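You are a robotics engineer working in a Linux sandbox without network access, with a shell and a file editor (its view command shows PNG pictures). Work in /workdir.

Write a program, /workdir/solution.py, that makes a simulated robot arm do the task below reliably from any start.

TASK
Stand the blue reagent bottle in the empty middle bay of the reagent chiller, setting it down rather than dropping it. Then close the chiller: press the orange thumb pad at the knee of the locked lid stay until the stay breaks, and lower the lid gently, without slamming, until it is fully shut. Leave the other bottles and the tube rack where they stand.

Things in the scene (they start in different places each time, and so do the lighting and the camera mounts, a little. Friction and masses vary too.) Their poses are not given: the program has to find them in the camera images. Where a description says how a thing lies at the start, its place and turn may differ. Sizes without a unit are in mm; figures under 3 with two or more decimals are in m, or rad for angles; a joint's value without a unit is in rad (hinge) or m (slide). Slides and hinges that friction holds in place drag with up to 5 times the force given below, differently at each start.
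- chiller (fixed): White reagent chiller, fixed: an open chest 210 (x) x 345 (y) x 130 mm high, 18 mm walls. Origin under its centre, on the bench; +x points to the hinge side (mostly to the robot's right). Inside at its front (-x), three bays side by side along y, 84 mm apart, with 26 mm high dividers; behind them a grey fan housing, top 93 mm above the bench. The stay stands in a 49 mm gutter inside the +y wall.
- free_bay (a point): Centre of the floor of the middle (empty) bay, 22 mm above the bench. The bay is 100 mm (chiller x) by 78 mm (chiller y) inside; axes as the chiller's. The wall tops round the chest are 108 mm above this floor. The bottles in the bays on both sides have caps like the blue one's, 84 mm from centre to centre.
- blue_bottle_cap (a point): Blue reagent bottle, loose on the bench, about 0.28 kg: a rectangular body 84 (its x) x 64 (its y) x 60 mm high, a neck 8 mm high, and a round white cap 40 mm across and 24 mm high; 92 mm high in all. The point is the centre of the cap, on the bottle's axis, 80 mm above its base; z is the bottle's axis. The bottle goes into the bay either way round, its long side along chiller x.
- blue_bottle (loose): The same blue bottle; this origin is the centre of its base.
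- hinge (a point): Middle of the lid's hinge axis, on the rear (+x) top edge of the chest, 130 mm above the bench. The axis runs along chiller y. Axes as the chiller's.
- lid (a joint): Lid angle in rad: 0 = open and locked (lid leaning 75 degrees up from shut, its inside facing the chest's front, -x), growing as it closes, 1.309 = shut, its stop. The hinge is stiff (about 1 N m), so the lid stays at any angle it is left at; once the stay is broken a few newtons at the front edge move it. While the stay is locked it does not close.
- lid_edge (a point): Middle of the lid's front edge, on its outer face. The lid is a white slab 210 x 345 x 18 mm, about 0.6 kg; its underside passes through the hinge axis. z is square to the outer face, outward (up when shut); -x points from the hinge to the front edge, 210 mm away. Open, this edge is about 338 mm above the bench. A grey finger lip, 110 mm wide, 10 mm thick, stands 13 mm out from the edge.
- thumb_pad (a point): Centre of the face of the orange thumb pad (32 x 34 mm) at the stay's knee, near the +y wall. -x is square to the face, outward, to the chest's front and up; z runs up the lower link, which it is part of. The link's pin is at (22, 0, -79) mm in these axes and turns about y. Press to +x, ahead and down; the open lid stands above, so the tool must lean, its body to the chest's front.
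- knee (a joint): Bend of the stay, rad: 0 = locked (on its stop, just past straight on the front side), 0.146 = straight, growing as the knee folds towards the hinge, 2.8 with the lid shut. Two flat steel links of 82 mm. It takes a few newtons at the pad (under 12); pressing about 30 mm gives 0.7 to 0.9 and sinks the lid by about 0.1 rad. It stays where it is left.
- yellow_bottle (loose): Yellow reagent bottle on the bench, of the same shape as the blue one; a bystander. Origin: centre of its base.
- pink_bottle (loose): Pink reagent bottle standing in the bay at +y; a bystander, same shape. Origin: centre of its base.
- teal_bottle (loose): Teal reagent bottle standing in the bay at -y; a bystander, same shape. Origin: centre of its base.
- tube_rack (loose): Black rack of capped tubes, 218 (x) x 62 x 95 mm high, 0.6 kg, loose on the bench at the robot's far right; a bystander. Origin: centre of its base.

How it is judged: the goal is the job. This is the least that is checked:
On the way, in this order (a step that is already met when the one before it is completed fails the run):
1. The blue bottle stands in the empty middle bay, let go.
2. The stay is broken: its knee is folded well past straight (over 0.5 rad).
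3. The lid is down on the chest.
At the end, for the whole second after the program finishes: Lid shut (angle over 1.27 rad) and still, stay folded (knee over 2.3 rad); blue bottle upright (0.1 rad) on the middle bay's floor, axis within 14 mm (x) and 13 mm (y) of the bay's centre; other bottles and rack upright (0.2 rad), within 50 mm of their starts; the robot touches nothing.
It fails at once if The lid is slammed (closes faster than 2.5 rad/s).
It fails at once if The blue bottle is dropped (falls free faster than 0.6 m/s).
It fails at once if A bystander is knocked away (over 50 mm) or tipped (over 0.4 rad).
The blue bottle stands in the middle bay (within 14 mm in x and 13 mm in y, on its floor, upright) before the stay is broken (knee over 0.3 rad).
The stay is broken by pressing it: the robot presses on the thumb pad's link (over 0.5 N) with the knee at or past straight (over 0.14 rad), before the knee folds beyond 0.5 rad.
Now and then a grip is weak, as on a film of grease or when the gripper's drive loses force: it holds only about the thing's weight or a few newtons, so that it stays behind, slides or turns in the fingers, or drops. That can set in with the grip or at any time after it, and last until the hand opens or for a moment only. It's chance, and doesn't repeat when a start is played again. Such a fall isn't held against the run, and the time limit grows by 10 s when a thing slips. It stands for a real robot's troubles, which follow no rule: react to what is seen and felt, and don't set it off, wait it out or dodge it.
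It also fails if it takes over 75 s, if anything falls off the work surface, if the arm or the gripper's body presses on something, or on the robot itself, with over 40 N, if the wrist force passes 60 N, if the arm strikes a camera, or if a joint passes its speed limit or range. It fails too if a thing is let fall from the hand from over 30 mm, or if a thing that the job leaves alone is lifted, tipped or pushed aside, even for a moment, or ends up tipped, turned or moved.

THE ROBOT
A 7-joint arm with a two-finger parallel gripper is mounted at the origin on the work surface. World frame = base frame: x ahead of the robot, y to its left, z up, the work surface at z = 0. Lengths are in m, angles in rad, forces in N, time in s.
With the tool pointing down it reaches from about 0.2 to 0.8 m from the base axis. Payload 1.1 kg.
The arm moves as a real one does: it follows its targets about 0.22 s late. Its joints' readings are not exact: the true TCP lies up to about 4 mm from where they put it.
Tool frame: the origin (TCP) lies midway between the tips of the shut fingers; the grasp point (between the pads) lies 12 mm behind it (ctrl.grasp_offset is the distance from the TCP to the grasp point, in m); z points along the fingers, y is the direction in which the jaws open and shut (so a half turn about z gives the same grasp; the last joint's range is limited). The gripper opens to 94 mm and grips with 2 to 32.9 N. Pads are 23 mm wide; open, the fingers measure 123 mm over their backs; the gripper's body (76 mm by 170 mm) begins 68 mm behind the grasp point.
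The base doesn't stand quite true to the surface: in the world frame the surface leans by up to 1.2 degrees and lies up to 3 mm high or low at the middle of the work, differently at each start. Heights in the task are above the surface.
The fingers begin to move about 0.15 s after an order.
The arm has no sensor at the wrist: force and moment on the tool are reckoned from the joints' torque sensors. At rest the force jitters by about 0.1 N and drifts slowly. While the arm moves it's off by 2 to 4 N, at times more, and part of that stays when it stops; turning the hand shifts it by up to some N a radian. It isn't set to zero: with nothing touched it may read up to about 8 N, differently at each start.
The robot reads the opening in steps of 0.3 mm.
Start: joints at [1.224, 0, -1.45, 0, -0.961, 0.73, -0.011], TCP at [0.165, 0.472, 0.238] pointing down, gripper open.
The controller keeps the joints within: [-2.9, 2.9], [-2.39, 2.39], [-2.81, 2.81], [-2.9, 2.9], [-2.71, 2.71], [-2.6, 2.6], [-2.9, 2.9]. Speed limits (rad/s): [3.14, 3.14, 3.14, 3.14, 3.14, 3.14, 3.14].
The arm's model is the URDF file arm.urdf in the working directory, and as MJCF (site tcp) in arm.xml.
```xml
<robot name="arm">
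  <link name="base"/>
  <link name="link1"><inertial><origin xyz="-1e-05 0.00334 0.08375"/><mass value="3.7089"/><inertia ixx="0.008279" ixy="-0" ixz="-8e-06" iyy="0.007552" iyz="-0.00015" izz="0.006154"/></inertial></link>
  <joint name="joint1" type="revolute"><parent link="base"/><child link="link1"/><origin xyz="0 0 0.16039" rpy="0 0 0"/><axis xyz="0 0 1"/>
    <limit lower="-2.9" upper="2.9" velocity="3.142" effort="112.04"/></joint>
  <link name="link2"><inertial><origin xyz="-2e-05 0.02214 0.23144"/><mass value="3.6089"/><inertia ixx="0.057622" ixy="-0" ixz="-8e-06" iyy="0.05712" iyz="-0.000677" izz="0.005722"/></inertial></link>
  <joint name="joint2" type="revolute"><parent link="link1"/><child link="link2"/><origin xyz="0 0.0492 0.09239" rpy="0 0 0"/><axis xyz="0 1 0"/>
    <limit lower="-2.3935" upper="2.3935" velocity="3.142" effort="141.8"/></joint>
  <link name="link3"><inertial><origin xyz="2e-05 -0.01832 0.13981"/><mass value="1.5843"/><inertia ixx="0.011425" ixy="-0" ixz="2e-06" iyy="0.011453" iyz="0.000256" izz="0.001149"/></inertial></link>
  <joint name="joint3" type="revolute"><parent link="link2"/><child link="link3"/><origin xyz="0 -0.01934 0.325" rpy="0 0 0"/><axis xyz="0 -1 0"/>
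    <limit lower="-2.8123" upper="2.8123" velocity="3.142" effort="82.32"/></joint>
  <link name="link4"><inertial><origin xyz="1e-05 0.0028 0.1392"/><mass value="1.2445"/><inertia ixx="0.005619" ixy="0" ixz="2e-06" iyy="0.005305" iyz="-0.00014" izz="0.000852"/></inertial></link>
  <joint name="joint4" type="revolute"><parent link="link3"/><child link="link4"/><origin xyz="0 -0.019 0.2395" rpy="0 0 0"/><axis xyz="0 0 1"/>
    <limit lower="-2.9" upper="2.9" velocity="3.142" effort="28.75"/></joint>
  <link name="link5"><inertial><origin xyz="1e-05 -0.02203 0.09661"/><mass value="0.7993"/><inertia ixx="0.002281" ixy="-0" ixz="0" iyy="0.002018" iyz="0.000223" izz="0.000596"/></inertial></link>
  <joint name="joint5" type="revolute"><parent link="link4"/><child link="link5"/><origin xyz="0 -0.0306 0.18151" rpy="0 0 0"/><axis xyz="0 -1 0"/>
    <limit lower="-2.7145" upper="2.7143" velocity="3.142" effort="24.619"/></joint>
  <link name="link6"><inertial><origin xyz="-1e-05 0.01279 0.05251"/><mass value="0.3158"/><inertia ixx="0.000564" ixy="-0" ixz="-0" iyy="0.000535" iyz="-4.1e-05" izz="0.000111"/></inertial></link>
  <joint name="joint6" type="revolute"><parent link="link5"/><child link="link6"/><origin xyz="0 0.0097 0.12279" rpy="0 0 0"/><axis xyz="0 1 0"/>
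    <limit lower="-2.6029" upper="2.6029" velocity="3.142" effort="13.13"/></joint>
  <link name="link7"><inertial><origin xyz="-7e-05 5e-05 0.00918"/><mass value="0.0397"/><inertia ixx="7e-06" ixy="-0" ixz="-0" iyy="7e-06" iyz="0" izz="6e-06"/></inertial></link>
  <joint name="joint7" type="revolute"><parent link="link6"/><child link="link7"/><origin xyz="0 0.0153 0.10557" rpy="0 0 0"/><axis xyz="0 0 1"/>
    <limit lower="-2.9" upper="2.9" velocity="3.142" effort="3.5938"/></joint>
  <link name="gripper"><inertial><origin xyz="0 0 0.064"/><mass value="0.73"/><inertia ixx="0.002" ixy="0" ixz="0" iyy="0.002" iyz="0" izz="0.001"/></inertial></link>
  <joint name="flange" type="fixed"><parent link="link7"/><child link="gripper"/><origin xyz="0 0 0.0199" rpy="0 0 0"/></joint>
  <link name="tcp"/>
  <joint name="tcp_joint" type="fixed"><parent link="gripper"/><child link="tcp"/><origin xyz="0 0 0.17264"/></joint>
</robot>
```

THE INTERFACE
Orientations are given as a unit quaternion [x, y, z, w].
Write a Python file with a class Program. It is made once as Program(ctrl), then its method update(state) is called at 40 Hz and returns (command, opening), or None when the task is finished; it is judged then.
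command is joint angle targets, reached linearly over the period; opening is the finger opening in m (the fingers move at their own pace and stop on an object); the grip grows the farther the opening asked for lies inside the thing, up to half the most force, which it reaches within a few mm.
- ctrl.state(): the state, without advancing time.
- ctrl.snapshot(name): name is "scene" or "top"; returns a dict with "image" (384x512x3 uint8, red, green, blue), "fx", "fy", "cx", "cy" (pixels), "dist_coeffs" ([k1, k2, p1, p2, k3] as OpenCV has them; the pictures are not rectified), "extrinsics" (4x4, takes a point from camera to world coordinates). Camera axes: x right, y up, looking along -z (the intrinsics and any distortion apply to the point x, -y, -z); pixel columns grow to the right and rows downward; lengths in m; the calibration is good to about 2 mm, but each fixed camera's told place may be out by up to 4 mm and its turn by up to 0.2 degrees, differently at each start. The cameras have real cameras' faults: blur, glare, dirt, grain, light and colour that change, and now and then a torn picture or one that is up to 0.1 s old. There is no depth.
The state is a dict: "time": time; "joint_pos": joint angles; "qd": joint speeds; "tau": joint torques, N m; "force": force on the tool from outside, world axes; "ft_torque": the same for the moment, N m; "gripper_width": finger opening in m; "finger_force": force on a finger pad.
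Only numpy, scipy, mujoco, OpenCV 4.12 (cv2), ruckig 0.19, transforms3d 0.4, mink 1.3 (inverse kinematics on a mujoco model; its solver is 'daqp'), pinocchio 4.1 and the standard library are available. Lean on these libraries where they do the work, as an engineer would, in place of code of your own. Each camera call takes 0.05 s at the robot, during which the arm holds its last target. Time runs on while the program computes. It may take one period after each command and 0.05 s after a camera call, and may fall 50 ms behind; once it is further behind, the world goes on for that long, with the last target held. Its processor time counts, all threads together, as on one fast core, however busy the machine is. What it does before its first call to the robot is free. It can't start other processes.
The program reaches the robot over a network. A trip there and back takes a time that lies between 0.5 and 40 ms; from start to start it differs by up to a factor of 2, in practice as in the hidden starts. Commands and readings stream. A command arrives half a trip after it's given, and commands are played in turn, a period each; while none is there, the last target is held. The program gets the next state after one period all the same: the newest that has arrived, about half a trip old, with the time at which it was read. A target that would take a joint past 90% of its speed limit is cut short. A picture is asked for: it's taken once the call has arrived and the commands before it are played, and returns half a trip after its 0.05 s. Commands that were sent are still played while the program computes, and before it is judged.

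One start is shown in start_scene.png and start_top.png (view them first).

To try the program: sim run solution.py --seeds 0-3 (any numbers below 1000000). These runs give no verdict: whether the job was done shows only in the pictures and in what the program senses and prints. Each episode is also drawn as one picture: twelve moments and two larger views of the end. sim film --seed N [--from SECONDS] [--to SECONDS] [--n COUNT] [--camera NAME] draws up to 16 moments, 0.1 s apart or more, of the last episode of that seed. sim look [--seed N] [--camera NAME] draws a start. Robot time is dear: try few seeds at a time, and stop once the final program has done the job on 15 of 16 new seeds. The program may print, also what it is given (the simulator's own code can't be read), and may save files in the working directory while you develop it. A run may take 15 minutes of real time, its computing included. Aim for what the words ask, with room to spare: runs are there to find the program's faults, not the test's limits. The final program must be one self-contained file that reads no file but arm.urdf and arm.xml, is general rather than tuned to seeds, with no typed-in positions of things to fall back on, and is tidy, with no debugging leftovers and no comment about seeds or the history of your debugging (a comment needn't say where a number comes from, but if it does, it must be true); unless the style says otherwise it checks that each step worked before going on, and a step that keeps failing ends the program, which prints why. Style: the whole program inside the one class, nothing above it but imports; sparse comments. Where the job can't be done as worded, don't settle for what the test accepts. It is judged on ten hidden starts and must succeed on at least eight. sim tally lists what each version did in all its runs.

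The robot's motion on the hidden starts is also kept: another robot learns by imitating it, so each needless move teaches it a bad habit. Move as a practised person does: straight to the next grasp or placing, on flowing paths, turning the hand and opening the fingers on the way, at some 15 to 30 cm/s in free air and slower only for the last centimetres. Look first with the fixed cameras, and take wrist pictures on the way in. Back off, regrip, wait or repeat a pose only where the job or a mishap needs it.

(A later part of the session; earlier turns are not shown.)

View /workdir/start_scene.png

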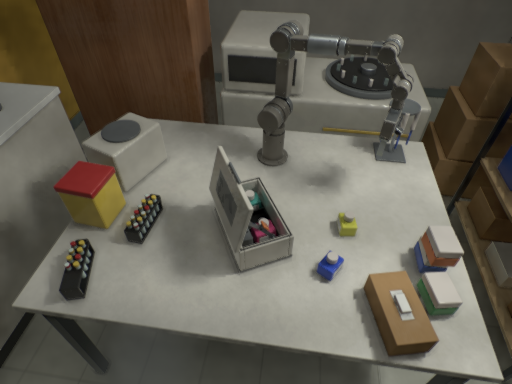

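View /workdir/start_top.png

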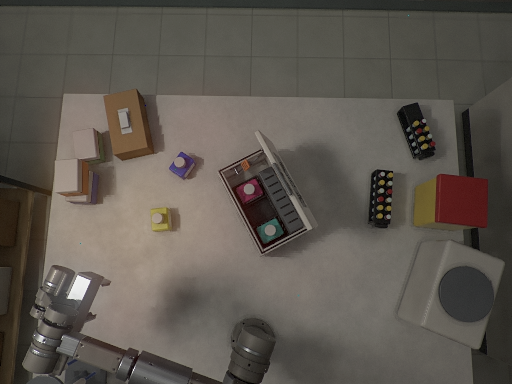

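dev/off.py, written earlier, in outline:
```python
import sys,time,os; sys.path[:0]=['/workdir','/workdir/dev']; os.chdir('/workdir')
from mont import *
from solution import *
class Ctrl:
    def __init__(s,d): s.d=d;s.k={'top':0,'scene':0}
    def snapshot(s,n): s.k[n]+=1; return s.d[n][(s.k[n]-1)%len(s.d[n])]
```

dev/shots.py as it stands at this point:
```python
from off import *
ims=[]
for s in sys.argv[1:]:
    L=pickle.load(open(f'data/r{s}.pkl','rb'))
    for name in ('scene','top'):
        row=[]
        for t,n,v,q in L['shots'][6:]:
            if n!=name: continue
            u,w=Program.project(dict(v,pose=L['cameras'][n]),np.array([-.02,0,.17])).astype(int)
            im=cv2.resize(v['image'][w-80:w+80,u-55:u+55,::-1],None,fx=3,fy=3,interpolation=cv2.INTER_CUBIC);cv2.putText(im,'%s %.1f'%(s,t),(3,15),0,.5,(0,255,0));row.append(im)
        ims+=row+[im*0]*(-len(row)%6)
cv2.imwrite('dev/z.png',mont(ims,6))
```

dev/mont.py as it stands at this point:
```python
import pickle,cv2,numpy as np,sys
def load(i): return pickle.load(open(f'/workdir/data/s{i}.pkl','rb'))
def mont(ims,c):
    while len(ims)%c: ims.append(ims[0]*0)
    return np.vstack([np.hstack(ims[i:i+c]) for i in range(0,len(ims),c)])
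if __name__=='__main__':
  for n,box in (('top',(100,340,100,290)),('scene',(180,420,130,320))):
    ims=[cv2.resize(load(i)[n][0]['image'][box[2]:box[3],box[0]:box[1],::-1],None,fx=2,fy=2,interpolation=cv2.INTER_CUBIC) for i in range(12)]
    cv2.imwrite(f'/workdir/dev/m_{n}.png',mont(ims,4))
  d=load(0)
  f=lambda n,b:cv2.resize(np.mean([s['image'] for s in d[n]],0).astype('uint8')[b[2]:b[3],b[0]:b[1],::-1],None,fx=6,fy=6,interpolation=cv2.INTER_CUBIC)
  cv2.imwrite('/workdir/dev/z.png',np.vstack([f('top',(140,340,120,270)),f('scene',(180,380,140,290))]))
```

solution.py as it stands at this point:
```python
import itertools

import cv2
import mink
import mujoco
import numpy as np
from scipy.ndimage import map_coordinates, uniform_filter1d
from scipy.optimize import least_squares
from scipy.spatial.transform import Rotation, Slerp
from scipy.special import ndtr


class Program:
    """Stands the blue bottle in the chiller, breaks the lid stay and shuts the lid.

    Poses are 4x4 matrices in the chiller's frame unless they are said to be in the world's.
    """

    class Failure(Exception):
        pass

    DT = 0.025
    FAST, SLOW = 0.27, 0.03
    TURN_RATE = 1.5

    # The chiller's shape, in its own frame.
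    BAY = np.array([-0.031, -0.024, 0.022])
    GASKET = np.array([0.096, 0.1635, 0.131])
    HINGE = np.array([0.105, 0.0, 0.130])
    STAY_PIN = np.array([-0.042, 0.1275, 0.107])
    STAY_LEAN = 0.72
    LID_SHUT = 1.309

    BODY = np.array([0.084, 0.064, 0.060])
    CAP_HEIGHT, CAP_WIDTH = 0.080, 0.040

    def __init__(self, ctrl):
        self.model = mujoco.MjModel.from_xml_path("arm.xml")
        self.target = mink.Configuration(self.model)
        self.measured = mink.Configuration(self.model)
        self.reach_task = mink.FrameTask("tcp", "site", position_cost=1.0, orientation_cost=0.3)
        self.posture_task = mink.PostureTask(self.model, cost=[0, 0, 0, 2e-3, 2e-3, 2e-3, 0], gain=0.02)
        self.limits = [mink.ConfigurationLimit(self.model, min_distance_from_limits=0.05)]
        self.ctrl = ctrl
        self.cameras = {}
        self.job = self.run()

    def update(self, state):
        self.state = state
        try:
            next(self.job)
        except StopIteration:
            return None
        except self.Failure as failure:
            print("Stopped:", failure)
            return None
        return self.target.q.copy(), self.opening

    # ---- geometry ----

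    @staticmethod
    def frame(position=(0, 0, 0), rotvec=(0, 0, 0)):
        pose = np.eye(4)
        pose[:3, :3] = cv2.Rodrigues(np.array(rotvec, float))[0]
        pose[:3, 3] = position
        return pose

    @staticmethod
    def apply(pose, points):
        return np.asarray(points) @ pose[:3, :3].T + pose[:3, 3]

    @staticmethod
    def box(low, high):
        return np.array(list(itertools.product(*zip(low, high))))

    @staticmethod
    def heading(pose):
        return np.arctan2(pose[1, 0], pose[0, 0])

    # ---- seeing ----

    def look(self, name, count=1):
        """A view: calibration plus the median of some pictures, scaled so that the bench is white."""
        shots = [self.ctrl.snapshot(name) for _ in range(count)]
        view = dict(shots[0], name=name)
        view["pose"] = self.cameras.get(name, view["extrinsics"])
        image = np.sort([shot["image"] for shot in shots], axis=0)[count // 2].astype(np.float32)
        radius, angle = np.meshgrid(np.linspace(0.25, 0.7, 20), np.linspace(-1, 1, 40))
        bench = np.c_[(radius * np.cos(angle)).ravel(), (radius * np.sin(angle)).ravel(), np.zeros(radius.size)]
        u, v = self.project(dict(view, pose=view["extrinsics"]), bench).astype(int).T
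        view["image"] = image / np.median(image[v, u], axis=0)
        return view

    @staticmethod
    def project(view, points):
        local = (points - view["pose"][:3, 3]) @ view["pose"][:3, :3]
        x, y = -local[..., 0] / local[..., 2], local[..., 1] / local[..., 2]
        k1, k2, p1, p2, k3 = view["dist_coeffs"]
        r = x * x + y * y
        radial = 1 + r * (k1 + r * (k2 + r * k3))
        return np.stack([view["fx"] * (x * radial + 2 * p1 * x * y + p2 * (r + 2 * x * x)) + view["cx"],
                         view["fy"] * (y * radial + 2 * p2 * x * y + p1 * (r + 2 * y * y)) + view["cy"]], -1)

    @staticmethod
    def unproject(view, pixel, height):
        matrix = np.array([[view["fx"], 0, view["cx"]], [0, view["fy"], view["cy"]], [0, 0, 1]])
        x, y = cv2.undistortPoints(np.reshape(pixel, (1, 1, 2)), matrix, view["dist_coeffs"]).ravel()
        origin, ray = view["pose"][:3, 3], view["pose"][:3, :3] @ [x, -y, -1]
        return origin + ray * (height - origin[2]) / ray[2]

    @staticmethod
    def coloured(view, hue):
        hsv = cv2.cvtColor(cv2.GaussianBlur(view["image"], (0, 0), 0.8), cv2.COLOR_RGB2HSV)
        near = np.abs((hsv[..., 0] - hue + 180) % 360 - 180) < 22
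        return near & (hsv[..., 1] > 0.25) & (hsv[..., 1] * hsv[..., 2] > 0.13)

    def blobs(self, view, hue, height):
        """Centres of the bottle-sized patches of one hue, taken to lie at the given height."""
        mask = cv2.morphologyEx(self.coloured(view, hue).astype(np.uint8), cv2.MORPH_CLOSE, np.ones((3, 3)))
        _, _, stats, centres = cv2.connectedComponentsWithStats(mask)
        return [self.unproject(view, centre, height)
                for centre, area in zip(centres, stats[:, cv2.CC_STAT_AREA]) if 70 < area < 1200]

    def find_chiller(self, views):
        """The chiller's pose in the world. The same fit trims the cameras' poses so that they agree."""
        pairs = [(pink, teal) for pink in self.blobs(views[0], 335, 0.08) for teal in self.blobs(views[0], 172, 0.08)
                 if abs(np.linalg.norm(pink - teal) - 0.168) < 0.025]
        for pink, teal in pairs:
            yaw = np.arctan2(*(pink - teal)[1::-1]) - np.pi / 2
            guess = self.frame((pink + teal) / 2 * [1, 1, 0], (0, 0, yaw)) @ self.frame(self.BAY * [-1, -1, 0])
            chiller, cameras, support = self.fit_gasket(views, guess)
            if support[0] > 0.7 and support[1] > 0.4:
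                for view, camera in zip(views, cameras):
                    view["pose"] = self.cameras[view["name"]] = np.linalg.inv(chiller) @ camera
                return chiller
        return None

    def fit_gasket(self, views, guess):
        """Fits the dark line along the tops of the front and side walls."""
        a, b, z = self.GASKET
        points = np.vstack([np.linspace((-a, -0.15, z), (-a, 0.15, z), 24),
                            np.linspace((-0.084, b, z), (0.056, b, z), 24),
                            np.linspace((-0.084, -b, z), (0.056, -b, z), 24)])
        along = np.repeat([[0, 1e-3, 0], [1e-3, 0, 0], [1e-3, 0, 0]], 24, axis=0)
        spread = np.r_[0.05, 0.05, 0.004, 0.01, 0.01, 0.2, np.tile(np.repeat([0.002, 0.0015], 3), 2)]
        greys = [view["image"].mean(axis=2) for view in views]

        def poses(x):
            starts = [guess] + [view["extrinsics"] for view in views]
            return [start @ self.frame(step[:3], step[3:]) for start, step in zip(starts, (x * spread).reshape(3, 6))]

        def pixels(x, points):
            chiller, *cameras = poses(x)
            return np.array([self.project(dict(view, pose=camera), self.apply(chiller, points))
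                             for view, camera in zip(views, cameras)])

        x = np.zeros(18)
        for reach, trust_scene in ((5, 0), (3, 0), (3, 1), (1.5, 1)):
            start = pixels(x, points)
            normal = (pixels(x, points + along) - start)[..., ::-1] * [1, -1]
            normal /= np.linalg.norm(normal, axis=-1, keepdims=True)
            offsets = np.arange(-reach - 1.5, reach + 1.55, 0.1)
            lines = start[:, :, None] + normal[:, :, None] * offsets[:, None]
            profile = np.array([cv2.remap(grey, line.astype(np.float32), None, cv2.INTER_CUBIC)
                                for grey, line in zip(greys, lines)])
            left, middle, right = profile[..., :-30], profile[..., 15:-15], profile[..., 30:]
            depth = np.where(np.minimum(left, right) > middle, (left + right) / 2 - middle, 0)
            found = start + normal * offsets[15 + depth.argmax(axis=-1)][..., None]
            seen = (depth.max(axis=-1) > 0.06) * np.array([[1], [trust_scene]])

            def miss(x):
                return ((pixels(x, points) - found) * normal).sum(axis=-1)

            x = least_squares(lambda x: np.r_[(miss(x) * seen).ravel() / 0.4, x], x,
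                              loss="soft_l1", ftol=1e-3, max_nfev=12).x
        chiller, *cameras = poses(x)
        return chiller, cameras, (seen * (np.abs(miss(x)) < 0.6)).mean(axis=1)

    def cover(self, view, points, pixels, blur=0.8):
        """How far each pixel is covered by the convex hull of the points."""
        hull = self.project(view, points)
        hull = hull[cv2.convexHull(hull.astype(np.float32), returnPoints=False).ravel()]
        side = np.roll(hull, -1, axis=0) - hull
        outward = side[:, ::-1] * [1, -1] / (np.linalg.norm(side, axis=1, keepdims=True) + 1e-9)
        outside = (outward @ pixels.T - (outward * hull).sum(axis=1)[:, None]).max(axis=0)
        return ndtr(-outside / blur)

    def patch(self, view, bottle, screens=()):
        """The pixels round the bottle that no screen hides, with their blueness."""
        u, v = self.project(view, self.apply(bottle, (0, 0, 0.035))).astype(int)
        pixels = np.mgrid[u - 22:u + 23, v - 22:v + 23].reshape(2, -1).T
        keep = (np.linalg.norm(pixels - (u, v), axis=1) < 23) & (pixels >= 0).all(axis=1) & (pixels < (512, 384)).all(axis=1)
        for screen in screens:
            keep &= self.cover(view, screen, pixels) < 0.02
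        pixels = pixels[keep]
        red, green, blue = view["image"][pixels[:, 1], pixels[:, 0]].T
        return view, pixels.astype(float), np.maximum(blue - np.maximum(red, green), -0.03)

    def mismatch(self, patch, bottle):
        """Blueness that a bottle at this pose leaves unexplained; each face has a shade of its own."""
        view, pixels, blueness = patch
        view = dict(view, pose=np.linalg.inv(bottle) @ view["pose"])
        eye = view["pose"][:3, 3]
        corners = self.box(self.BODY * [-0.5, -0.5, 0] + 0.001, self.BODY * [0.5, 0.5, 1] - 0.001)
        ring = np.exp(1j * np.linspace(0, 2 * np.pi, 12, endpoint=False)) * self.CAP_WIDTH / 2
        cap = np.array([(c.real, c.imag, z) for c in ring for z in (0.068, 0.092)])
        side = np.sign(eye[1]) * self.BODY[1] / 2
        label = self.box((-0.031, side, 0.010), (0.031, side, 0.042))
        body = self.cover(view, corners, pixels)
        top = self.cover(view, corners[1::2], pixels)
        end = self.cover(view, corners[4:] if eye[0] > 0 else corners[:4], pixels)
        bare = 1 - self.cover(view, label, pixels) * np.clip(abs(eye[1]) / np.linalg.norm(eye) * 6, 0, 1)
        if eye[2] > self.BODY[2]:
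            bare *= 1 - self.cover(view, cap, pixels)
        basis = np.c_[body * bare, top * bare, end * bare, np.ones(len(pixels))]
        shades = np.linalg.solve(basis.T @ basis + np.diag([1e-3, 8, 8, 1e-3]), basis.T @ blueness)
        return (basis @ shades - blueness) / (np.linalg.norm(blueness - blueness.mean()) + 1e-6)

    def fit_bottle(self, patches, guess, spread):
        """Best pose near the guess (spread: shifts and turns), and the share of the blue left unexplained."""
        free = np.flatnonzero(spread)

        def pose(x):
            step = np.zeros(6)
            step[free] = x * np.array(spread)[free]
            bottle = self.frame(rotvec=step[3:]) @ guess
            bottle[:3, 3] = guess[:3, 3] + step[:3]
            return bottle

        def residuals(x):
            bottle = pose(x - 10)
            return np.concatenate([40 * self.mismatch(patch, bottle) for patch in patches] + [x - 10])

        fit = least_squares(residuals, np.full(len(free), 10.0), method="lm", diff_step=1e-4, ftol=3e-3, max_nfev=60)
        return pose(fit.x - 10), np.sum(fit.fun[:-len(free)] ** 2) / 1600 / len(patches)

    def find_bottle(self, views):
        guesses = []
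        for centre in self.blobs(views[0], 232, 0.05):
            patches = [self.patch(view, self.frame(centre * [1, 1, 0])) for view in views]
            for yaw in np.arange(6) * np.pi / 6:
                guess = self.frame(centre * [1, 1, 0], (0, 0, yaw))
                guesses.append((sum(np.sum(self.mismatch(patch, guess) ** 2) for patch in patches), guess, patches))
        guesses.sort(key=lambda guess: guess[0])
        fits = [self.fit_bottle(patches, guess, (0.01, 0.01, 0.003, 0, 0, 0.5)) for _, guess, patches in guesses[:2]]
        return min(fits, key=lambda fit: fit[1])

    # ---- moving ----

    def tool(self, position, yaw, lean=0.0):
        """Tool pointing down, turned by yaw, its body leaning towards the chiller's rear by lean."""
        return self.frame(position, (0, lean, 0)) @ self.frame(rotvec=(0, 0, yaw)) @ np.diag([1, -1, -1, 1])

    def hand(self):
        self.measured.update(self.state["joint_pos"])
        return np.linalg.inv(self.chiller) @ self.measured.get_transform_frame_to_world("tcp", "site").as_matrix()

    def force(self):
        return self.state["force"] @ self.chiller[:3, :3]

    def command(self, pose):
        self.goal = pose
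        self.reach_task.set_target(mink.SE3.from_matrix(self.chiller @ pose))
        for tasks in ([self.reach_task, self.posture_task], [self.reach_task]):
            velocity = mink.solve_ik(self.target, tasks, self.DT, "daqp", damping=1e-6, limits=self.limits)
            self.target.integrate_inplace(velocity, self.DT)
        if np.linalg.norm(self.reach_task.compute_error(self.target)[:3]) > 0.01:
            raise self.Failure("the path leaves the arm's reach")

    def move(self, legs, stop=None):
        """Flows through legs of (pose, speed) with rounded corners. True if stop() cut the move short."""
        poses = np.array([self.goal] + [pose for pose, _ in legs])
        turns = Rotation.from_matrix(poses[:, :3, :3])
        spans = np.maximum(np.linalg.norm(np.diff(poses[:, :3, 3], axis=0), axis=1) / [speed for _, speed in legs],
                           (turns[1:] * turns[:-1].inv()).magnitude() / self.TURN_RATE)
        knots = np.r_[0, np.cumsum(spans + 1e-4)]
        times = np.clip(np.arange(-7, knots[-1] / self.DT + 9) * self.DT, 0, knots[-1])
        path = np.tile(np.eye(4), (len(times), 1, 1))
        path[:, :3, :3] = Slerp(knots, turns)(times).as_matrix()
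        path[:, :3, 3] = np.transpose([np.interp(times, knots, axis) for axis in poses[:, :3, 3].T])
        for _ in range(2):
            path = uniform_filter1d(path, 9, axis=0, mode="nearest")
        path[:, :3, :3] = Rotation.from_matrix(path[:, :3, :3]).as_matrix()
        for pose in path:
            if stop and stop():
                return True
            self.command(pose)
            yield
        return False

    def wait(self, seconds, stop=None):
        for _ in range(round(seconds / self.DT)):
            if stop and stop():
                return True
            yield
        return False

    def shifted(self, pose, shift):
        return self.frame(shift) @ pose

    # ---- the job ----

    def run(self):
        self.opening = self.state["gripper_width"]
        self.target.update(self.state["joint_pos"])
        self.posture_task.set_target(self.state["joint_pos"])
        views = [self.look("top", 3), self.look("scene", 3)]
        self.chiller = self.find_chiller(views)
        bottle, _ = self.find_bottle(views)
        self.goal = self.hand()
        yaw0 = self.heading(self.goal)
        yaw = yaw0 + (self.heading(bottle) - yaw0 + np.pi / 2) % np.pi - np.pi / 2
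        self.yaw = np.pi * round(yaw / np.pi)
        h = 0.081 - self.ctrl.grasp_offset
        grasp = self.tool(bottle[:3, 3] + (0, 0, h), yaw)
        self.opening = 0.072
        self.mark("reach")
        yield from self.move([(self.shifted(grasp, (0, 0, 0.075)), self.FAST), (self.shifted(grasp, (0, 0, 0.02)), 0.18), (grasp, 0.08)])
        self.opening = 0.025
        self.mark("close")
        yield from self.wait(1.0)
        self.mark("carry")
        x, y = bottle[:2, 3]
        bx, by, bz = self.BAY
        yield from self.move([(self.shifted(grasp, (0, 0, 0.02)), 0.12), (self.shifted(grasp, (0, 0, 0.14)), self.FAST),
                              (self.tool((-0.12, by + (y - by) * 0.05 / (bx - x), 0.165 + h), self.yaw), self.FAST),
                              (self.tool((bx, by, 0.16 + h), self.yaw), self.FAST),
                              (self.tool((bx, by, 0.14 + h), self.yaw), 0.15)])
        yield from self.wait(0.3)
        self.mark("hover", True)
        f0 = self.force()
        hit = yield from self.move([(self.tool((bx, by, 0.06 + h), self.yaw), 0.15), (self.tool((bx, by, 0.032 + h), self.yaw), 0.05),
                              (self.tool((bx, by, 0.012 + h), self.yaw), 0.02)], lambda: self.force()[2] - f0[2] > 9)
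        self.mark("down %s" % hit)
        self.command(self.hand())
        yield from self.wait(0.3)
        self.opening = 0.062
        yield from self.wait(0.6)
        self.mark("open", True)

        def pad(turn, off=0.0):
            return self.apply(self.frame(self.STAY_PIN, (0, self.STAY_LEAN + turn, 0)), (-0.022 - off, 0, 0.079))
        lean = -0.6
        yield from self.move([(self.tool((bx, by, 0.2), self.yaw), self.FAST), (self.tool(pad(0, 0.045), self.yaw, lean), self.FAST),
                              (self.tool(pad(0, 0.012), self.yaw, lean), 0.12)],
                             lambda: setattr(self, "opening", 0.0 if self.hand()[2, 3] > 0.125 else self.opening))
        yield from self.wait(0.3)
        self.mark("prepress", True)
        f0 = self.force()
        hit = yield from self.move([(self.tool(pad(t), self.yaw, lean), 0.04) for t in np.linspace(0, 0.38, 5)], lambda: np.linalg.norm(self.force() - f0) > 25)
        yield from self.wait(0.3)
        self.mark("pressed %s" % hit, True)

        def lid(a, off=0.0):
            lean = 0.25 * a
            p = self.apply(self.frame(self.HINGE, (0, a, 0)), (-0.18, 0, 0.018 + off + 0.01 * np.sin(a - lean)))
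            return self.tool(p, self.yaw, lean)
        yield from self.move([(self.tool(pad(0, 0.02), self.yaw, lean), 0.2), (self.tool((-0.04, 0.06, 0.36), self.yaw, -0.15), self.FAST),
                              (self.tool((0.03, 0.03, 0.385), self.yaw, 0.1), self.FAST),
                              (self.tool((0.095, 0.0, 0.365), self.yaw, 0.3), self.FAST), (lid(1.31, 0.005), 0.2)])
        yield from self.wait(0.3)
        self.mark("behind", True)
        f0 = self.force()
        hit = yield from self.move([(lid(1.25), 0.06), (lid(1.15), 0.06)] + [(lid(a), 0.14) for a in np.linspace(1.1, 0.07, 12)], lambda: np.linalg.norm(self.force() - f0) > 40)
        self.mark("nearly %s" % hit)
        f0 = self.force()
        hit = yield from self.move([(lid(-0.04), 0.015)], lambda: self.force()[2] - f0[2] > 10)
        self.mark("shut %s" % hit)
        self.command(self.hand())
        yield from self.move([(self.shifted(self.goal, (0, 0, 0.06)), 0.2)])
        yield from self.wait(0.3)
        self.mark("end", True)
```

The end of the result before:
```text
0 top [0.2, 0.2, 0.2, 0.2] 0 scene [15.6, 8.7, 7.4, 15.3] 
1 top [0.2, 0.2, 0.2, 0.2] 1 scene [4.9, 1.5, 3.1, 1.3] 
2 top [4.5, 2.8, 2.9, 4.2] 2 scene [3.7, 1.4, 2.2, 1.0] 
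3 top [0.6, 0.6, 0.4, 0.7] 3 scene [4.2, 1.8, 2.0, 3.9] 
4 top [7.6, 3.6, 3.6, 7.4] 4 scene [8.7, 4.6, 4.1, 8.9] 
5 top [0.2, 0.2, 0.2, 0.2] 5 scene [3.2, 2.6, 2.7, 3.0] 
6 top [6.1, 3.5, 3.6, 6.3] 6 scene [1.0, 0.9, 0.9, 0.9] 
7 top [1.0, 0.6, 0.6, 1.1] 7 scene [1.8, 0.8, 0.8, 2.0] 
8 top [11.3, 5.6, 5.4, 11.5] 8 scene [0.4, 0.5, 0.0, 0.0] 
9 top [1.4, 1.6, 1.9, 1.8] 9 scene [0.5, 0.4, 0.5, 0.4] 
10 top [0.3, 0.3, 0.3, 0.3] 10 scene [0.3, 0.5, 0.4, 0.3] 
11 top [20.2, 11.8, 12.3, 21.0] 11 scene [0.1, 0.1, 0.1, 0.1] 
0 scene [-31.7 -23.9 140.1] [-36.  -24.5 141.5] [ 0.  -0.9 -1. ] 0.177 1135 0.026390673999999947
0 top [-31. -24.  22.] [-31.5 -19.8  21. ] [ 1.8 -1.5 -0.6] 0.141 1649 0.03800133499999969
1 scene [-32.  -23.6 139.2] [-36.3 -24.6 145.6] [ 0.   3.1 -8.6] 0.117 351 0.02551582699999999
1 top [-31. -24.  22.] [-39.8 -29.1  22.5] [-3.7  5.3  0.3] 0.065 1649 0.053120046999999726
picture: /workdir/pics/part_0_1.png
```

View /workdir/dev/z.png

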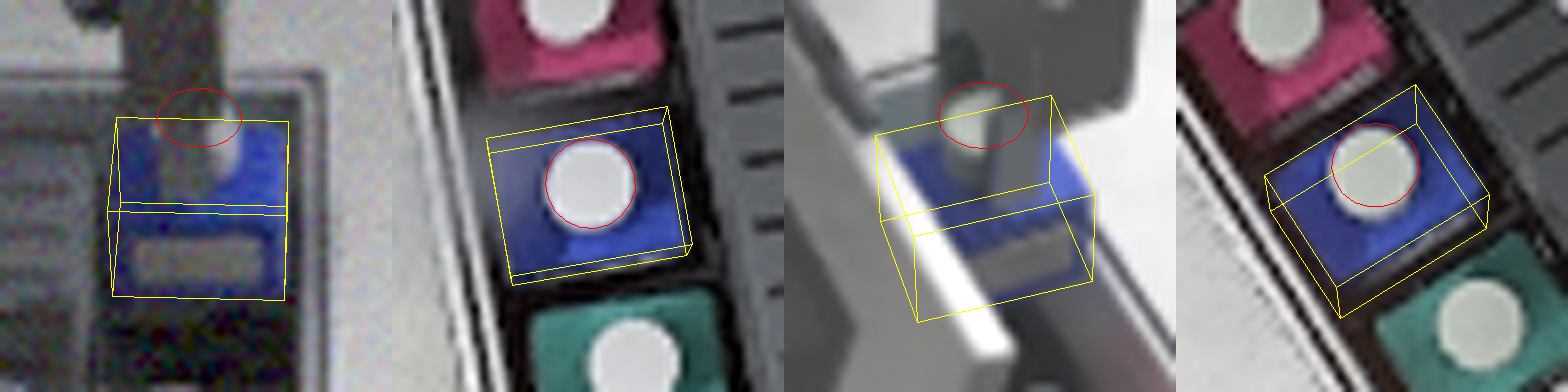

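```bash
cd /workdir; cat > dev/t2.py <<'E'
from off import *
def feat(im,mode):
    r,g,b=im.transpose(2,0,1);d=np.maximum(b-np.maximum(r,g),-.02)
    if mode==0: return d
    if mode==1: return d/(b+.3)
    if mode==2: return np.clip(d/np.clip(cv2.dilate(d,np.ones((5,5))),.18,.4),0,1)
    if mode==3: return np.clip(d/np.clip(cv2.dilate(d,np.ones((3,3))),.2,.35),0,1)
    if mode==4: return np.clip(d/(b+.3)/.28,0,1)
    if mode==5: return np.clip(d/.25,0,1)
class P(Program):
    def patch(s,view,bottle,screens=()):
        v,px,_=Program.patch(s,view,bottle,screens);i=px.astype(int)
        return v,px,feat(view['image'],s.mode)[i[:,1],i[:,0]]
D=[]
for i in range(12):
    p=P(Ctrl(load(i)));p.mode=0;V=[p.look('top',3),p.look('scene',3)];p.find_chiller(V);B,e=p.find_bottle(V);D.append((p,V,B))
for mode in range(6):
    R=[]
    for p,V,B in D:
        p.mode=mode;B,e=p.fit_bottle([p.patch(v,B) for v in V],B,(.01,.01,.003,0,0,.5))
        (a,ea),(b,eb)=[p.fit_bottle([p.patch(v,B)],B,(.01,.01,0,0,0,.5)) for v in V]
        R.append(np.r_[(a-b)[:2,3]*1e3,np.degrees(p.heading(a)-p.heading(b)),B[2,3]*1e3,ea*100,eb*100])
    R=np.array(R);print('mode',mode,R.mean(0),R.std(0),abs(R).max(0))
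    for s in (0,1):
      L=pickle.load(open(f'data/r{s}.pkl','rb'));S=L['shots'][6:]
      for k,(n,sp) in ((1,('scene',(.006,.0015,.005,0,0,.2))),(4,('top',(.01,.01,0,0,0,.3)))):
        t,_,v,q=S[k];p=P(Ctrl({n:[v]}));p.mode=mode;p.cameras=L['cameras'];p.chiller=L['chiller'];p.state={'joint_pos':q};V=p.look(n);H=p.hand()
        lid=p.apply(p.frame(p.HINGE,(0,1.309,0)),p.box((-.21,-.173,0),(0,.173,.018)))
        scr=[lid,p.apply(p.frame(p.HINGE,(0,1.309,0)),p.box((-.223,-.055,0),(-.2,.055,.018))),p.apply(H,p.box((-.03,-.085,-.18),(.03,.085,-.08))),p.apply(H,p.box((-.012,-.032,-.08),(.012,.032,0)))]
        G=p.frame(H[:3,3]-(0,0,.0708)) if k==1 else p.frame(p.BAY)
        B,e=p.fit_bottle([pa:=p.patch(V,G,scr)],G,sp);print('    ',s,n,B[:3,3]*1e3,'%.1f'%np.degrees(p.heading(B)),'%.3f'%e,len(pa[1]))
E
python dev/t2.py
```

View /workdir/pics/part_0_1.png

```text
mode 0 [-0.1  0.3 -0.2 -0.2  5.8  7.5] [1.1 0.3 1.  1.9 2.9 2.3] [ 3.1  1.   2.3  3.5 12.  13.4]
     0 scene [-36.5 -24.8 140.7] -1.7 0.161 1205
     0 top [-33.2 -22.2  22. ] -0.3 0.144 1649
     1 scene [-32.6 -24.9 142. ] 0.7 0.146 444
     1 top [-33.6 -24.7  22. ] -0.4 0.075 1649
mode 1 [ 0.1  0.5 -0.1  0.9  4.1  6.9] [1.4 0.3 1.2 1.7 2.1 1.9] [ 3.3  1.2  2.4  3.4  8.3 12.3]
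     0 scene [-36.1 -23.9 141.8] -1.5 0.197 1205
     0 top [-32.8 -22.   22. ] 0.4 0.108 1649
     1 scene [-32.4 -25.  142.8] -0.1 0.090 444
     1 top [-33.5 -24.3  22. ] -0.0 0.058 1649
mode 2 [ 0.3  0.4 -0.2  1.8  6.1 10.7] [1.1 0.3 0.9 1.7 2.8 4.5] [ 2.1  0.9  1.8  4.  12.3 18.1]
     0 scene [-35.9 -24.1 142.1] -0.2 0.329 1205
     0 top [-33.4 -22.4  22. ] -0.3 0.071 1649
     1 scene [-32.8 -24.4 145. ] -2.4 0.189 444
     1 top [-33.7 -24.6  22. ] 0.0 0.047 1649
mode 3 [ 0.2  0.4 -0.2  2.3  5.4  9.1] [1.1 0.3 0.9 1.8 2.6 4. ] [ 2.   0.9  1.7  4.5 11.9 15.6]
     0 scene [-36.1 -24.  142. ] -1.1 0.269 1205
     0 top [-33.3 -22.2  22. ] -0.2 0.051 1649
     1 scene [-32.9 -24.6 143.9] -1.5 0.120 444
     1 top [-33.6 -24.5  22. ] 0.0 0.039 1649
mode 4 [-0.   0.3 -0.   2.2  4.3  6.7] [1.4 0.3 1.1 1.8 1.4 2.1] [ 3.3  1.   1.9  5.1  7.1 12.8]
     0 scene [-36.  -23.5 142.3] -1.7 0.214 1205
     0 top [-32.7 -22.   22. ] 0.5 0.071 1649
     1 scene [-32.5 -24.9 143.1] -0.4 0.081 444
     1 top [-33.3 -24.1  22. ] 0.2 0.055 1649
mode 5 [-0.2  0.4 -0.2  2.7  6.2  7.5] [1.1 0.3 0.9 2.  2.7 2.9] [ 2.6  1.   1.6  6.  12.5 13.6]
     0 scene [-36.  -24.  142.2] -1.7 0.175 1205
     0 top [-33.1 -22.1  22. ] -0.1 0.059 1649
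     1 scene [-33.  -24.8 143.3] -0.2 0.071 444
     1 top [-33.4 -24.3  22. ] -0.2 0.053 1649
```

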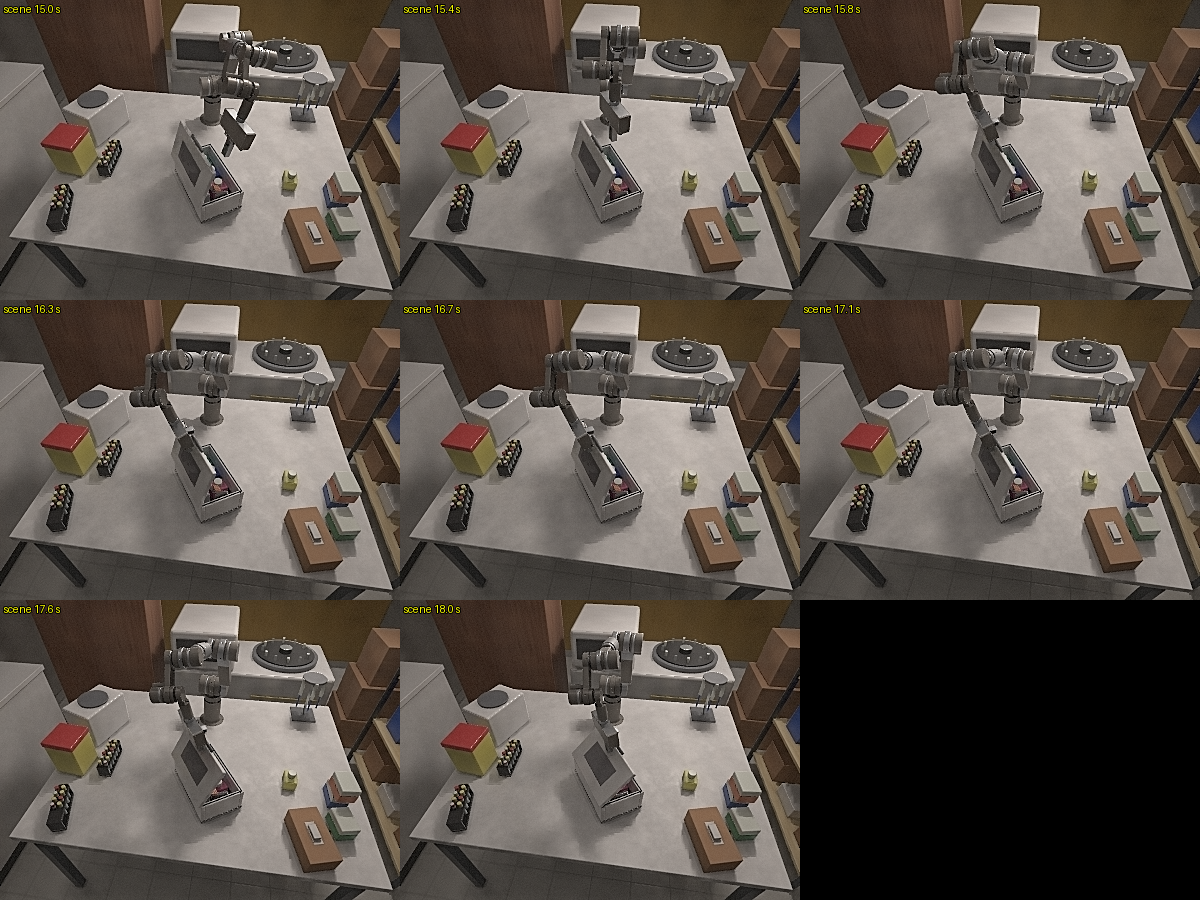

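```bash
cd /workdir; cp solution.py dev/v1.py; python - <<'E'
s=open('solution.py').read()
head=s[:s.index("    def patch(self")]
mid=s[s.index("    def mismatch(self"):s.index("    def find_bottle(self")]
head=head.replace('''    class Failure(Exception):
        pass
''','''    class Failure(Exception):
        """Ends the program."""

    class Mishap(Exception):
        """Ends one attempt with the bottle."""
''').replace('''    FAST, SLOW = 0.27, 0.03
    TURN_RATE = 1.5
''','''    FAST = 0.27
    TURN_RATE = 1.5
    WRIST_LIMIT = 2.7
''').replace('''    STAY_LEAN = 0.72
    LID_SHUT = 1.309

    BODY = np.array([0.084, 0.064, 0.060])
    CAP_HEIGHT, CAP_WIDTH = 0.080, 0.040
''','''    STAY_LEAN = 0.72
    PAD = np.array([-0.022, 0.0, 0.079])  # from the stay's pin, in the lower link's axes
    LID_OPEN = 1.309  # lid angles count up from shut

    BODY = np.array([0.084, 0.064, 0.060])
    CAP_WIDTH = 0.040
    GRIP_HEIGHT = 0.082

    BLUE, PINK, TEAL, ORANGE = 232, 335, 172, 22
''').replace("        self.cameras = {}\n","        self.cameras = {}\n        self.held = None\n").replace("[0], 335, 0.08)","[0], self.PINK, 0.08)").replace(" for teal in self.blobs(views[0], 172, 0.08)","\n                 for teal in self.blobs(views[0], self.TEAL, 0.08)")
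head=head.replace('''    @staticmethod
    def box(''','''    def shifted(self, pose, x=0.0, y=0.0, z=0.0):
        return self.frame((x, y, z)) @ pose

    @staticmethod
    def box(''').replace('''    # ---- seeing ----
''','''    @staticmethod
    def tilt(pose):
        return np.arccos(min(abs(pose[2, 2]), 1))

    @staticmethod
    def over_chest(position, margin=0.0):
        return abs(position[0]) < 0.105 + margin and abs(position[1]) < 0.1725 + margin

    def tool(self, position, yaw=0.0, lean=0.0):
        """Tool pointing down, its body leaning to the chiller's rear by lean.

        At yaw 0 the jaws open along the hinge and the housing on the gripper's side faces the front.
        """
        return self.frame(position, (0, lean, 0)) @ self.frame(rotvec=(0, 0, yaw)) @ np.diag(FLIP)

    def pad_point(self, turn, gap=0.0):
        return self.apply(self.frame(self.STAY_PIN, (0, self.STAY_LEAN + turn, 0)), self.PAD - (gap, 0, 0))

    def at_pad(self, turn, gap=0.0):
        return self.tool(self.pad_point(turn, gap), lean=-0.6)

    def at_lid(self, angle, gap=0.0):
        """Fingertips on the lid's outer face, near its front edge."""
        lean = angle / 4
        height = 0.018 + gap + 0.01 * np.sin(angle - lean)
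        return self.tool(self.apply(self.frame(self.HINGE, (0, angle, 0)), (-0.18, 0, height)), lean=lean)

    # ---- seeing ----
''')
patch='''    def screens(self):
        """Corner points of the convex things that may hide the bottle: lid, hand and arm."""
        hand, lid = self.hand(), self.frame(self.HINGE, (0, self.LID_OPEN, 0))
        jaw = self.state["gripper_width"] / 2 + 0.015
        joints = self.apply(np.linalg.inv(self.chiller), self.measured.data.xpos[[3, 5, 7]])
        cube = self.box([-0.07] * 3, [0.07] * 3)
        return [self.apply(lid, self.box((-0.21, -0.173, 0), (0, 0.173, 0.018))),
                self.apply(lid, self.box((-0.223, -0.055, 0), (-0.21, 0.055, 0.018))),
                self.apply(hand, self.box((-0.034, -0.085, -0.18), (0.034, 0.085, -0.08))),
                self.apply(hand, self.box((-0.014, -jaw, -0.08), (0.014, jaw, 0))),
                np.vstack([joints[0] + cube, joints[1] + cube]),
                np.vstack([joints[1] + cube, joints[2] + cube])]

    def patches(self, views, bottle):
        """For each view that shows enough of the bottle's place: the unhidden pixels there and their blueness."""
        patches, screens = [], self.screens()
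        for view in views:
            centre = self.project(view, self.apply(bottle, (0, 0, 0.035))).astype(int)
            pixels = centre + np.mgrid[-22:23, -22:23].reshape(2, -1).T
            keep = np.linalg.norm(pixels - centre, axis=1) < 23
            keep &= ((pixels >= 0) & (pixels < view["image"].shape[1::-1])).all(axis=1)
            for screen in screens:
                keep &= self.cover(view, screen, pixels) < 0.05
            pixels = pixels[keep]
            red, green, blue = view["image"][pixels[:, 1], pixels[:, 0]].T
            blueness = np.clip((blue - np.maximum(red, green)) / (blue + 0.3) / 0.33, 0, 1)
            if (blueness > 0.4).sum() > (40 if self.held is not None else 120):
                patches.append((view, pixels.astype(float), blueness))
        return patches

'''
tail='''    def fit_loosely(self, patches, guess, usual, unusual):
        """Fits within the usual spread, unless the unusual one explains the pictures far better."""
        bottle, error = self.fit_bottle(patches, guess, usual)
        if error > 0.15:
            other, other_error = self.fit_bottle(patches, bottle, unusual)
            if other_error < 0.6 * error:
                return other, other_error
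        return bottle, error

    def find_bottle(self, views):
        """The blue bottle, standing on the bench or in the chest, or None."""
        places = []
        for view in views:
            for centre in self.blobs(view, self.BLUE, 0.045):
                new = all(np.linalg.norm(centre - place) > 0.04 for place in places)
                if new and 0.2 < np.linalg.norm(self.apply(self.chiller, centre)[:2]) < 0.8:
                    places.append(centre)
        guesses = []
        for place in places:
            inside = self.over_chest(place)
            base = np.r_[place[:2], self.BAY[2] * inside]
            patches = self.patches(views[:1] if inside else views, self.frame(base))
            for yaw in np.arange(6) * np.pi / 6 if patches else ():
                guess = self.frame(base, (0, 0, yaw))
                guesses.append((np.mean([np.sum(self.mismatch(p, guess) ** 2) for p in patches]), guess, patches))
        fits = [self.fit_loosely(patches, guess, (0.01, 0.01, 0.001, 0, 0, 0.5), (0.02, 0.02, 0.003, 0.3, 0.3, 0.5))
                for _, guess, patches in sorted(guesses, key=lambda guess: guess[0])[:2]]
        bottle, error = min(fits, key=lambda fit: fit[1], default=(None, 1))
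        return bottle if error < 0.28 and self.tilt(bottle) < 0.5 else None

    def find_in_bay(self):
        bay = self.frame(self.BAY)
        patches = self.patches([self.look("top")], bay)
        bottle, error = self.fit_bottle(patches, bay, (0.01, 0.01, 0, 0, 0, 0.3)) if patches else (None, 1)
        return bottle if error < 0.2 else None

    def in_bay(self, bottle):
        return (bottle is not None and np.all(np.abs(bottle[:2, 3] - self.BAY[:2]) < (0.011, 0.010))
                and abs(np.sin(self.heading(bottle))) < 0.25 and self.tilt(bottle) < 0.15)

    def check_hold(self):
        """Corrects the bottle's pose in the hand from a picture, if the picture is clear."""
        view = self.look("scene")
        self.state = self.ctrl.state()
        hand = self.hand()
        patches = self.patches([view], hand @ self.held)
        if patches:
            bottle, error = self.fit_loosely(patches, hand @ self.held, (0.003, 0.0005, 0.003, 0, 0, 0),
                                             (0.01, 0.0005, 0.01, 0, 0.1, 0.3))
            if error < 0.3:
                self.held = np.linalg.inv(hand) @ bottle

    def stay_turn(self, count):
        """How far the stay's lower link has turned from locked, going by the pad; 0 if the pad is not seen."""
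        turns = np.linspace(-0.1, 0.9, 51)
        for name in ("top", "scene"):
            view = self.look(name, count)
            track = self.project(view, np.array([self.pad_point(turn) for turn in turns]))
            orange = np.argwhere(self.coloured(view, self.ORANGE))[:, ::-1]
            orange = orange[np.linalg.norm(orange - track[25], axis=1) < 20]
            if len(orange) > 25:
                return turns[np.linalg.norm(track - orange.mean(axis=0), axis=1).argmin()]
        return 0.0

    # ---- moving ----

    def hand(self):
        self.measured.update(self.state["joint_pos"])
        return np.linalg.inv(self.chiller) @ self.measured.get_transform_frame_to_world("tcp", "site").as_matrix()

    def force(self):
        return self.state["force"] @ self.chiller[:3, :3]

    def pushed(self, limit):
        """A test of whether the force on the tool has changed by more than the limit since now."""
        rest = self.force()
        return lambda: np.linalg.norm(self.force() - rest) > limit

    def command(self, pose):
        self.goal = pose
        self.reach_task.set_target(mink.SE3.from_matrix(self.chiller @ pose))
        for tasks in ([self.reach_task, self.posture_task], [self.reach_task]):
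            velocity = mink.solve_ik(self.target, tasks, self.DT, "daqp", damping=1e-6, limits=self.limits)
            self.target.integrate_inplace(velocity, self.DT)
        if np.linalg.norm(self.reach_task.compute_error(self.target)[:3]) > 0.01:
            raise self.Failure("the path leaves the arm's reach")

    def play(self, path, stop=None):
        """Commands one pose a period. True if stop() cut it short; the arm then stays where it is."""
        for pose in path:
            if self.held is not None and self.state["gripper_width"] < self.CAP_WIDTH - 0.006:
                raise self.Mishap("the bottle is not in the fingers")
            if stop and stop():
                self.command(self.hand())
                return True
            self.command(pose)
            yield
        return False

    def route(self, legs, linger=0.0):
        """Poses, one a period, that flow through legs of (pose, speed) with rounded corners."""
        poses = np.array([self.goal] + [pose for pose, _ in legs])
        turns = Rotation.from_matrix(poses[:, :3, :3])
        spans = np.maximum(np.linalg.norm(np.diff(poses[:, :3, 3], axis=0), axis=1) / [speed for _, speed in legs],
                           (turns[1:] * turns[:-1].inv()).magnitude() / self.TURN_RATE)
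        knots = np.r_[0, np.cumsum(spans + 1e-4)]
        times = np.clip(np.arange(-7, (knots[-1] + linger) / self.DT + 8) * self.DT, 0, knots[-1])
        path = np.tile(np.eye(4), (len(times), 1, 1))
        path[:, :3, :3] = Slerp(knots, turns)(times).as_matrix()
        path[:, :3, 3] = np.transpose([np.interp(times, knots, axis) for axis in poses[:, :3, 3].T])
        for _ in range(2):
            path = uniform_filter1d(path, 9, axis=0, mode="nearest")
        path[:, :3, :3] = Rotation.from_matrix(path[:, :3, :3]).as_matrix()
        return path

    def move(self, legs, stop=None, linger=0.0):
        return (yield from self.play(self.route(legs, linger), stop))

    def wait_for(self, condition, seconds):
        for _ in range(round(seconds / self.DT)):
            if condition():
                return True
            yield
        return False

    # ---- the job ----

    def run(self):
        self.opening = self.state["gripper_width"]
        self.target.update(self.state["joint_pos"])
        self.posture_task.set_target(self.state["joint_pos"])
        bottle = self.survey()
        self.home = self.goal = self.hand()
        yield from self.stow_bottle(bottle)
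        yield from self.break_stay()
        yield from self.shut_lid()
        print("Done: the bottle is in its bay and the lid is shut.")

    def survey(self):
        for _ in range(4):
            self.cameras = {}
            views = [self.look("top", 3), self.look("scene", 3)]
            self.chiller = self.find_chiller(views)
            bottle = None if self.chiller is None else self.find_bottle(views)
            if bottle is not None:
                return bottle
        raise self.Failure("cannot find the " + ("chiller" if self.chiller is None else "blue bottle"))

    def stow_bottle(self, bottle):
        """Ends with the bottle seen in its bay and the fingers shut, just off the thumb pad."""
        spot = self.frame(bottle[:3, 3])
        for _ in range(5):
            try:
                yield from self.pick(bottle)
                if not (yield from self.insert()):
                    print("The bottle will not go in as it is held; standing it on the bench to take it anew.")
                    yield from self.carry(spot)
                    yield from self.lower(spot)
            except self.Mishap as mishap:
                print("Mishap:", mishap)
                self.command(self.hand())
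            self.held = None
            self.opening = 0.06
            if not (yield from self.wait_for(lambda: self.state["gripper_width"] > 0.044, 1.5)):
                raise self.Failure("the fingers do not open")
            bottle = yield from self.find_again()
            if self.in_bay(bottle):
                if not self.over_chest(self.goal[:3, 3]):
                    yield from self.go_to_pad()
                return
        raise self.Failure("the bottle is still not in its bay after five attempts")

    def pick(self, bottle):
        cap = self.apply(bottle, (0, 0, self.GRIP_HEIGHT))
        # Of the two equal grasps, take the nearer to the one at the bay that the last joint allows.
        x, y, _ = self.apply(self.chiller, cap)
        most = min(np.pi / 2, np.arctan2(y, x) - self.heading(self.chiller) - np.pi + self.WRIST_LIMIT)
        yaw = most - (most - self.heading(bottle)) % np.pi
        bottle = bottle @ self.frame(rotvec=(0, 0, yaw - self.heading(bottle)))
        cramped = self.over_chest(cap, 0.06)
        grasp = self.tool(cap - (0, 0, self.ctrl.grasp_offset), np.clip(yaw, -0.3, 0.3) if cramped else yaw)
        legs = [(self.shifted(grasp, z=0.06), self.FAST), (self.shifted(grasp, z=0.02), 0.18), (grasp, 0.09)]
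        self.opening = 0.056 if cramped else 0.072
        if (yield from self.move(legs, self.pushed(18))):
            raise self.Mishap("the hand met something on its way to the cap")
        self.opening = 0.025
        yield from self.wait_for(lambda: self.state["finger_force"] > 8, 0.7)
        self.held = np.linalg.inv(self.hand()) @ bottle

    def holding(self, bottle):
        return bottle @ np.linalg.inv(self.held)

    def carry(self, place):
        """Takes the bottle over the walls and the other bottles to just above the walls' height."""
        start, end = self.goal, self.holding(self.frame(np.r_[place[:2, 3], 0.14]) @ self.frame(rotvec=(0, 0, self.heading(place))))
        height = (start @ self.held)[2, 3]
        way = end[:2, 3] - start[:2, 3]
        legs = []
        if height < 0.05:
            legs.append((self.shifted(start, z=0.015), 0.12))
        if np.linalg.norm(way) > 0.03:
            rise = 0.15 if self.over_chest(start[:3, 3], 0.11) else 0.11
            slant = way / np.linalg.norm(way) * 0.03
            legs += [(self.shifted(start, z=max(rise - height, 0)), self.FAST),
                     (self.shifted(start, *slant, 0.16 - height), self.FAST),
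                     (self.shifted(end, z=0.02), self.FAST)]
        yield from self.move(legs + [(end, 0.15)], linger=0.2)

    def lower(self, place):
        """Lowers the bottle until it bears on something. Returns the force and moment of that contact."""
        force, moment = self.force(), self.state["ft_torque"]
        legs = [(self.holding(self.shifted(place, z=height)), speed)
                for height, speed in ((0.10, 0.15), (0.04, 0.18), (0.008, 0.065), (-0.007, 0.025))]
        yield from self.move(legs, lambda: self.force()[2] - force[2] > 7, linger=0.3)
        return self.force() - force, (self.state["ft_torque"] - moment) @ self.chiller[:3, :3]

    def insert(self):
        """True once the held bottle stands on the bay's floor."""
        place = self.frame(self.BAY)

        def fits():
            pose = self.holding(place)
            return abs(self.heading(pose @ np.linalg.inv(self.tool(self.BAY)))) < 0.35 and self.tilt(pose) < 0.12

        for _ in range(3):
            if not fits():
                break
            yield from self.carry(place)
            self.check_hold()
            if not fits():
                break
            force, moment = yield from self.lower(place)
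            if (self.hand() @ self.held)[2, 3] < self.BAY[2] + 0.013:
                return True
            # The moment at the flange tells which side of the base has landed on a rim.
            depth = 0.161 + self.GRIP_HEIGHT
            contact = np.array([-moment[1] - depth * force[0], moment[0] - depth * force[1]]) / max(force[2], 1)
            place = self.shifted(place, *(-0.005 * np.clip(contact / 0.025, -1, 1)))
            print("The bottle landed on a rim; shifting it.")
        return False

    def go_to_pad(self):
        clear = self.shifted(self.goal, z=max(0.18 - self.goal[2, 3], 0))
        for pose in self.route([(clear, self.FAST), (self.at_pad(0, 0.045), self.FAST), (self.at_pad(0, 0.014), 0.14)]):
            if self.hand()[2, 3] > 0.135:
                self.opening = 0.0
            self.command(pose)
            yield

    def find_again(self):
        """Looks for the let-go bottle, taking the arm out of the cameras' way as far as need be."""
        if self.over_chest(self.goal[:3, 3], 0.04) and self.goal[0, 3] > -0.105:
            yield from self.go_to_pad()
            bottle = self.find_in_bay()
            if self.in_bay(bottle):
                return bottle
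        else:
            yield from self.move([(self.shifted(self.goal, z=max(0.14 - self.goal[2, 3], 0)), self.FAST)])
        bottle = self.find_bottle([self.look("top", 3), self.look("scene", 3)])
        if bottle is None:
            yield from self.move([(self.shifted(self.goal, x=-0.03, z=0.05), self.FAST), (self.home, self.FAST)], linger=0.2)
            bottle = self.find_bottle([self.look("top", 3), self.look("scene", 3)])
        if bottle is None:
            raise self.Failure("cannot find the blue bottle standing anywhere within reach")
        return bottle

    def break_stay(self):
        """Ends with the stay seen to be folded and the fingertips just behind the lid."""
        def hand_turn():
            x, _, z = self.hand()[:3, 3] - self.STAY_PIN
            return np.arctan2(x, z) - self.STAY_LEAN - np.arctan2(self.PAD[0], self.PAD[2])

        over_lid = [(self.at_pad(0.1, 0.03), 0.2),
                    (self.tool((-0.035, 0.06, 0.35), lean=-0.15), self.FAST),
                    (self.tool((0.025, 0.03, 0.385), lean=0.1), self.FAST),
                    (self.tool((0.09, 0.0, 0.365), lean=0.3), self.FAST)]
        for attempt, depth in enumerate((0.35, 0.45, 0.55)):
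            if attempt:
                print("The stay has not folded; pressing again.")
                yield from self.move(over_lid[::-1] + [(self.at_pad(0, 0.014), 0.1)], linger=0.2)
            too_hard = self.pushed(35)
            arc = [(self.at_pad(turn), 0.055) for turn in np.linspace(0, depth + 0.3, 6)]
            yield from self.move(arc, lambda: hand_turn() > depth or too_hard())
            yield from self.move(over_lid + [(self.at_lid(self.LID_OPEN, 0.003), 0.2)])
            if self.stay_turn(1) > 0.22 or self.stay_turn(3) > 0.22:
                return
        raise self.Failure("the stay does not break")

    def shut_lid(self):
        too_hard, sliding = self.pushed(45), 0.0

        def gap():
            return self.hand()[2, 3] - self.at_lid(0)[2, 3]

        def seated(press):
            nonlocal sliding
            if gap() > 0.011:
                sliding = self.force()[2]
            return self.force()[2] - sliding > press or too_hard()

        arc = [(self.at_lid(1.12), 0.08)] + [(self.at_lid(angle), 0.15) for angle in np.linspace(1.05, 0.1, 12)]
        last = [(self.at_lid(-0.14), 0.03)]
        yield from self.move(arc + last, lambda: seated(9), linger=0.3)
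        if 0.006 < gap() < 0.03:
            yield from self.move(last, lambda: seated(18), linger=0.3)
        left = gap()
        yield from self.move([(self.goal @ self.frame((0, 0, -0.05)), 0.2)], linger=0.2)
        if left > 0.007:
            raise self.Failure(f"the lid stopped {left * 1000:.0f} mm short of shut")
'''
open('solution.py','w').write(head+patch+mid+tail)
E
python - <<'E'
import sys;sys.path.insert(0,'/workdir/dev')
import pickle,numpy as np,os
os.chdir('/workdir')
from v1 import *
L=pickle.load(open('data/r1.pkl','rb'));p=Program(None);p.chiller=L['chiller'];p.state={'joint_pos':L['shots'][7][3]};print(p.hand().round(2))
E
```

```text
[[ 1.   -0.   -0.   -0.03]
 [-0.   -1.   -0.   -0.02]
 [-0.    0.   -1.    0.21]
 [ 0.    0.    0.    1.  ]]
```

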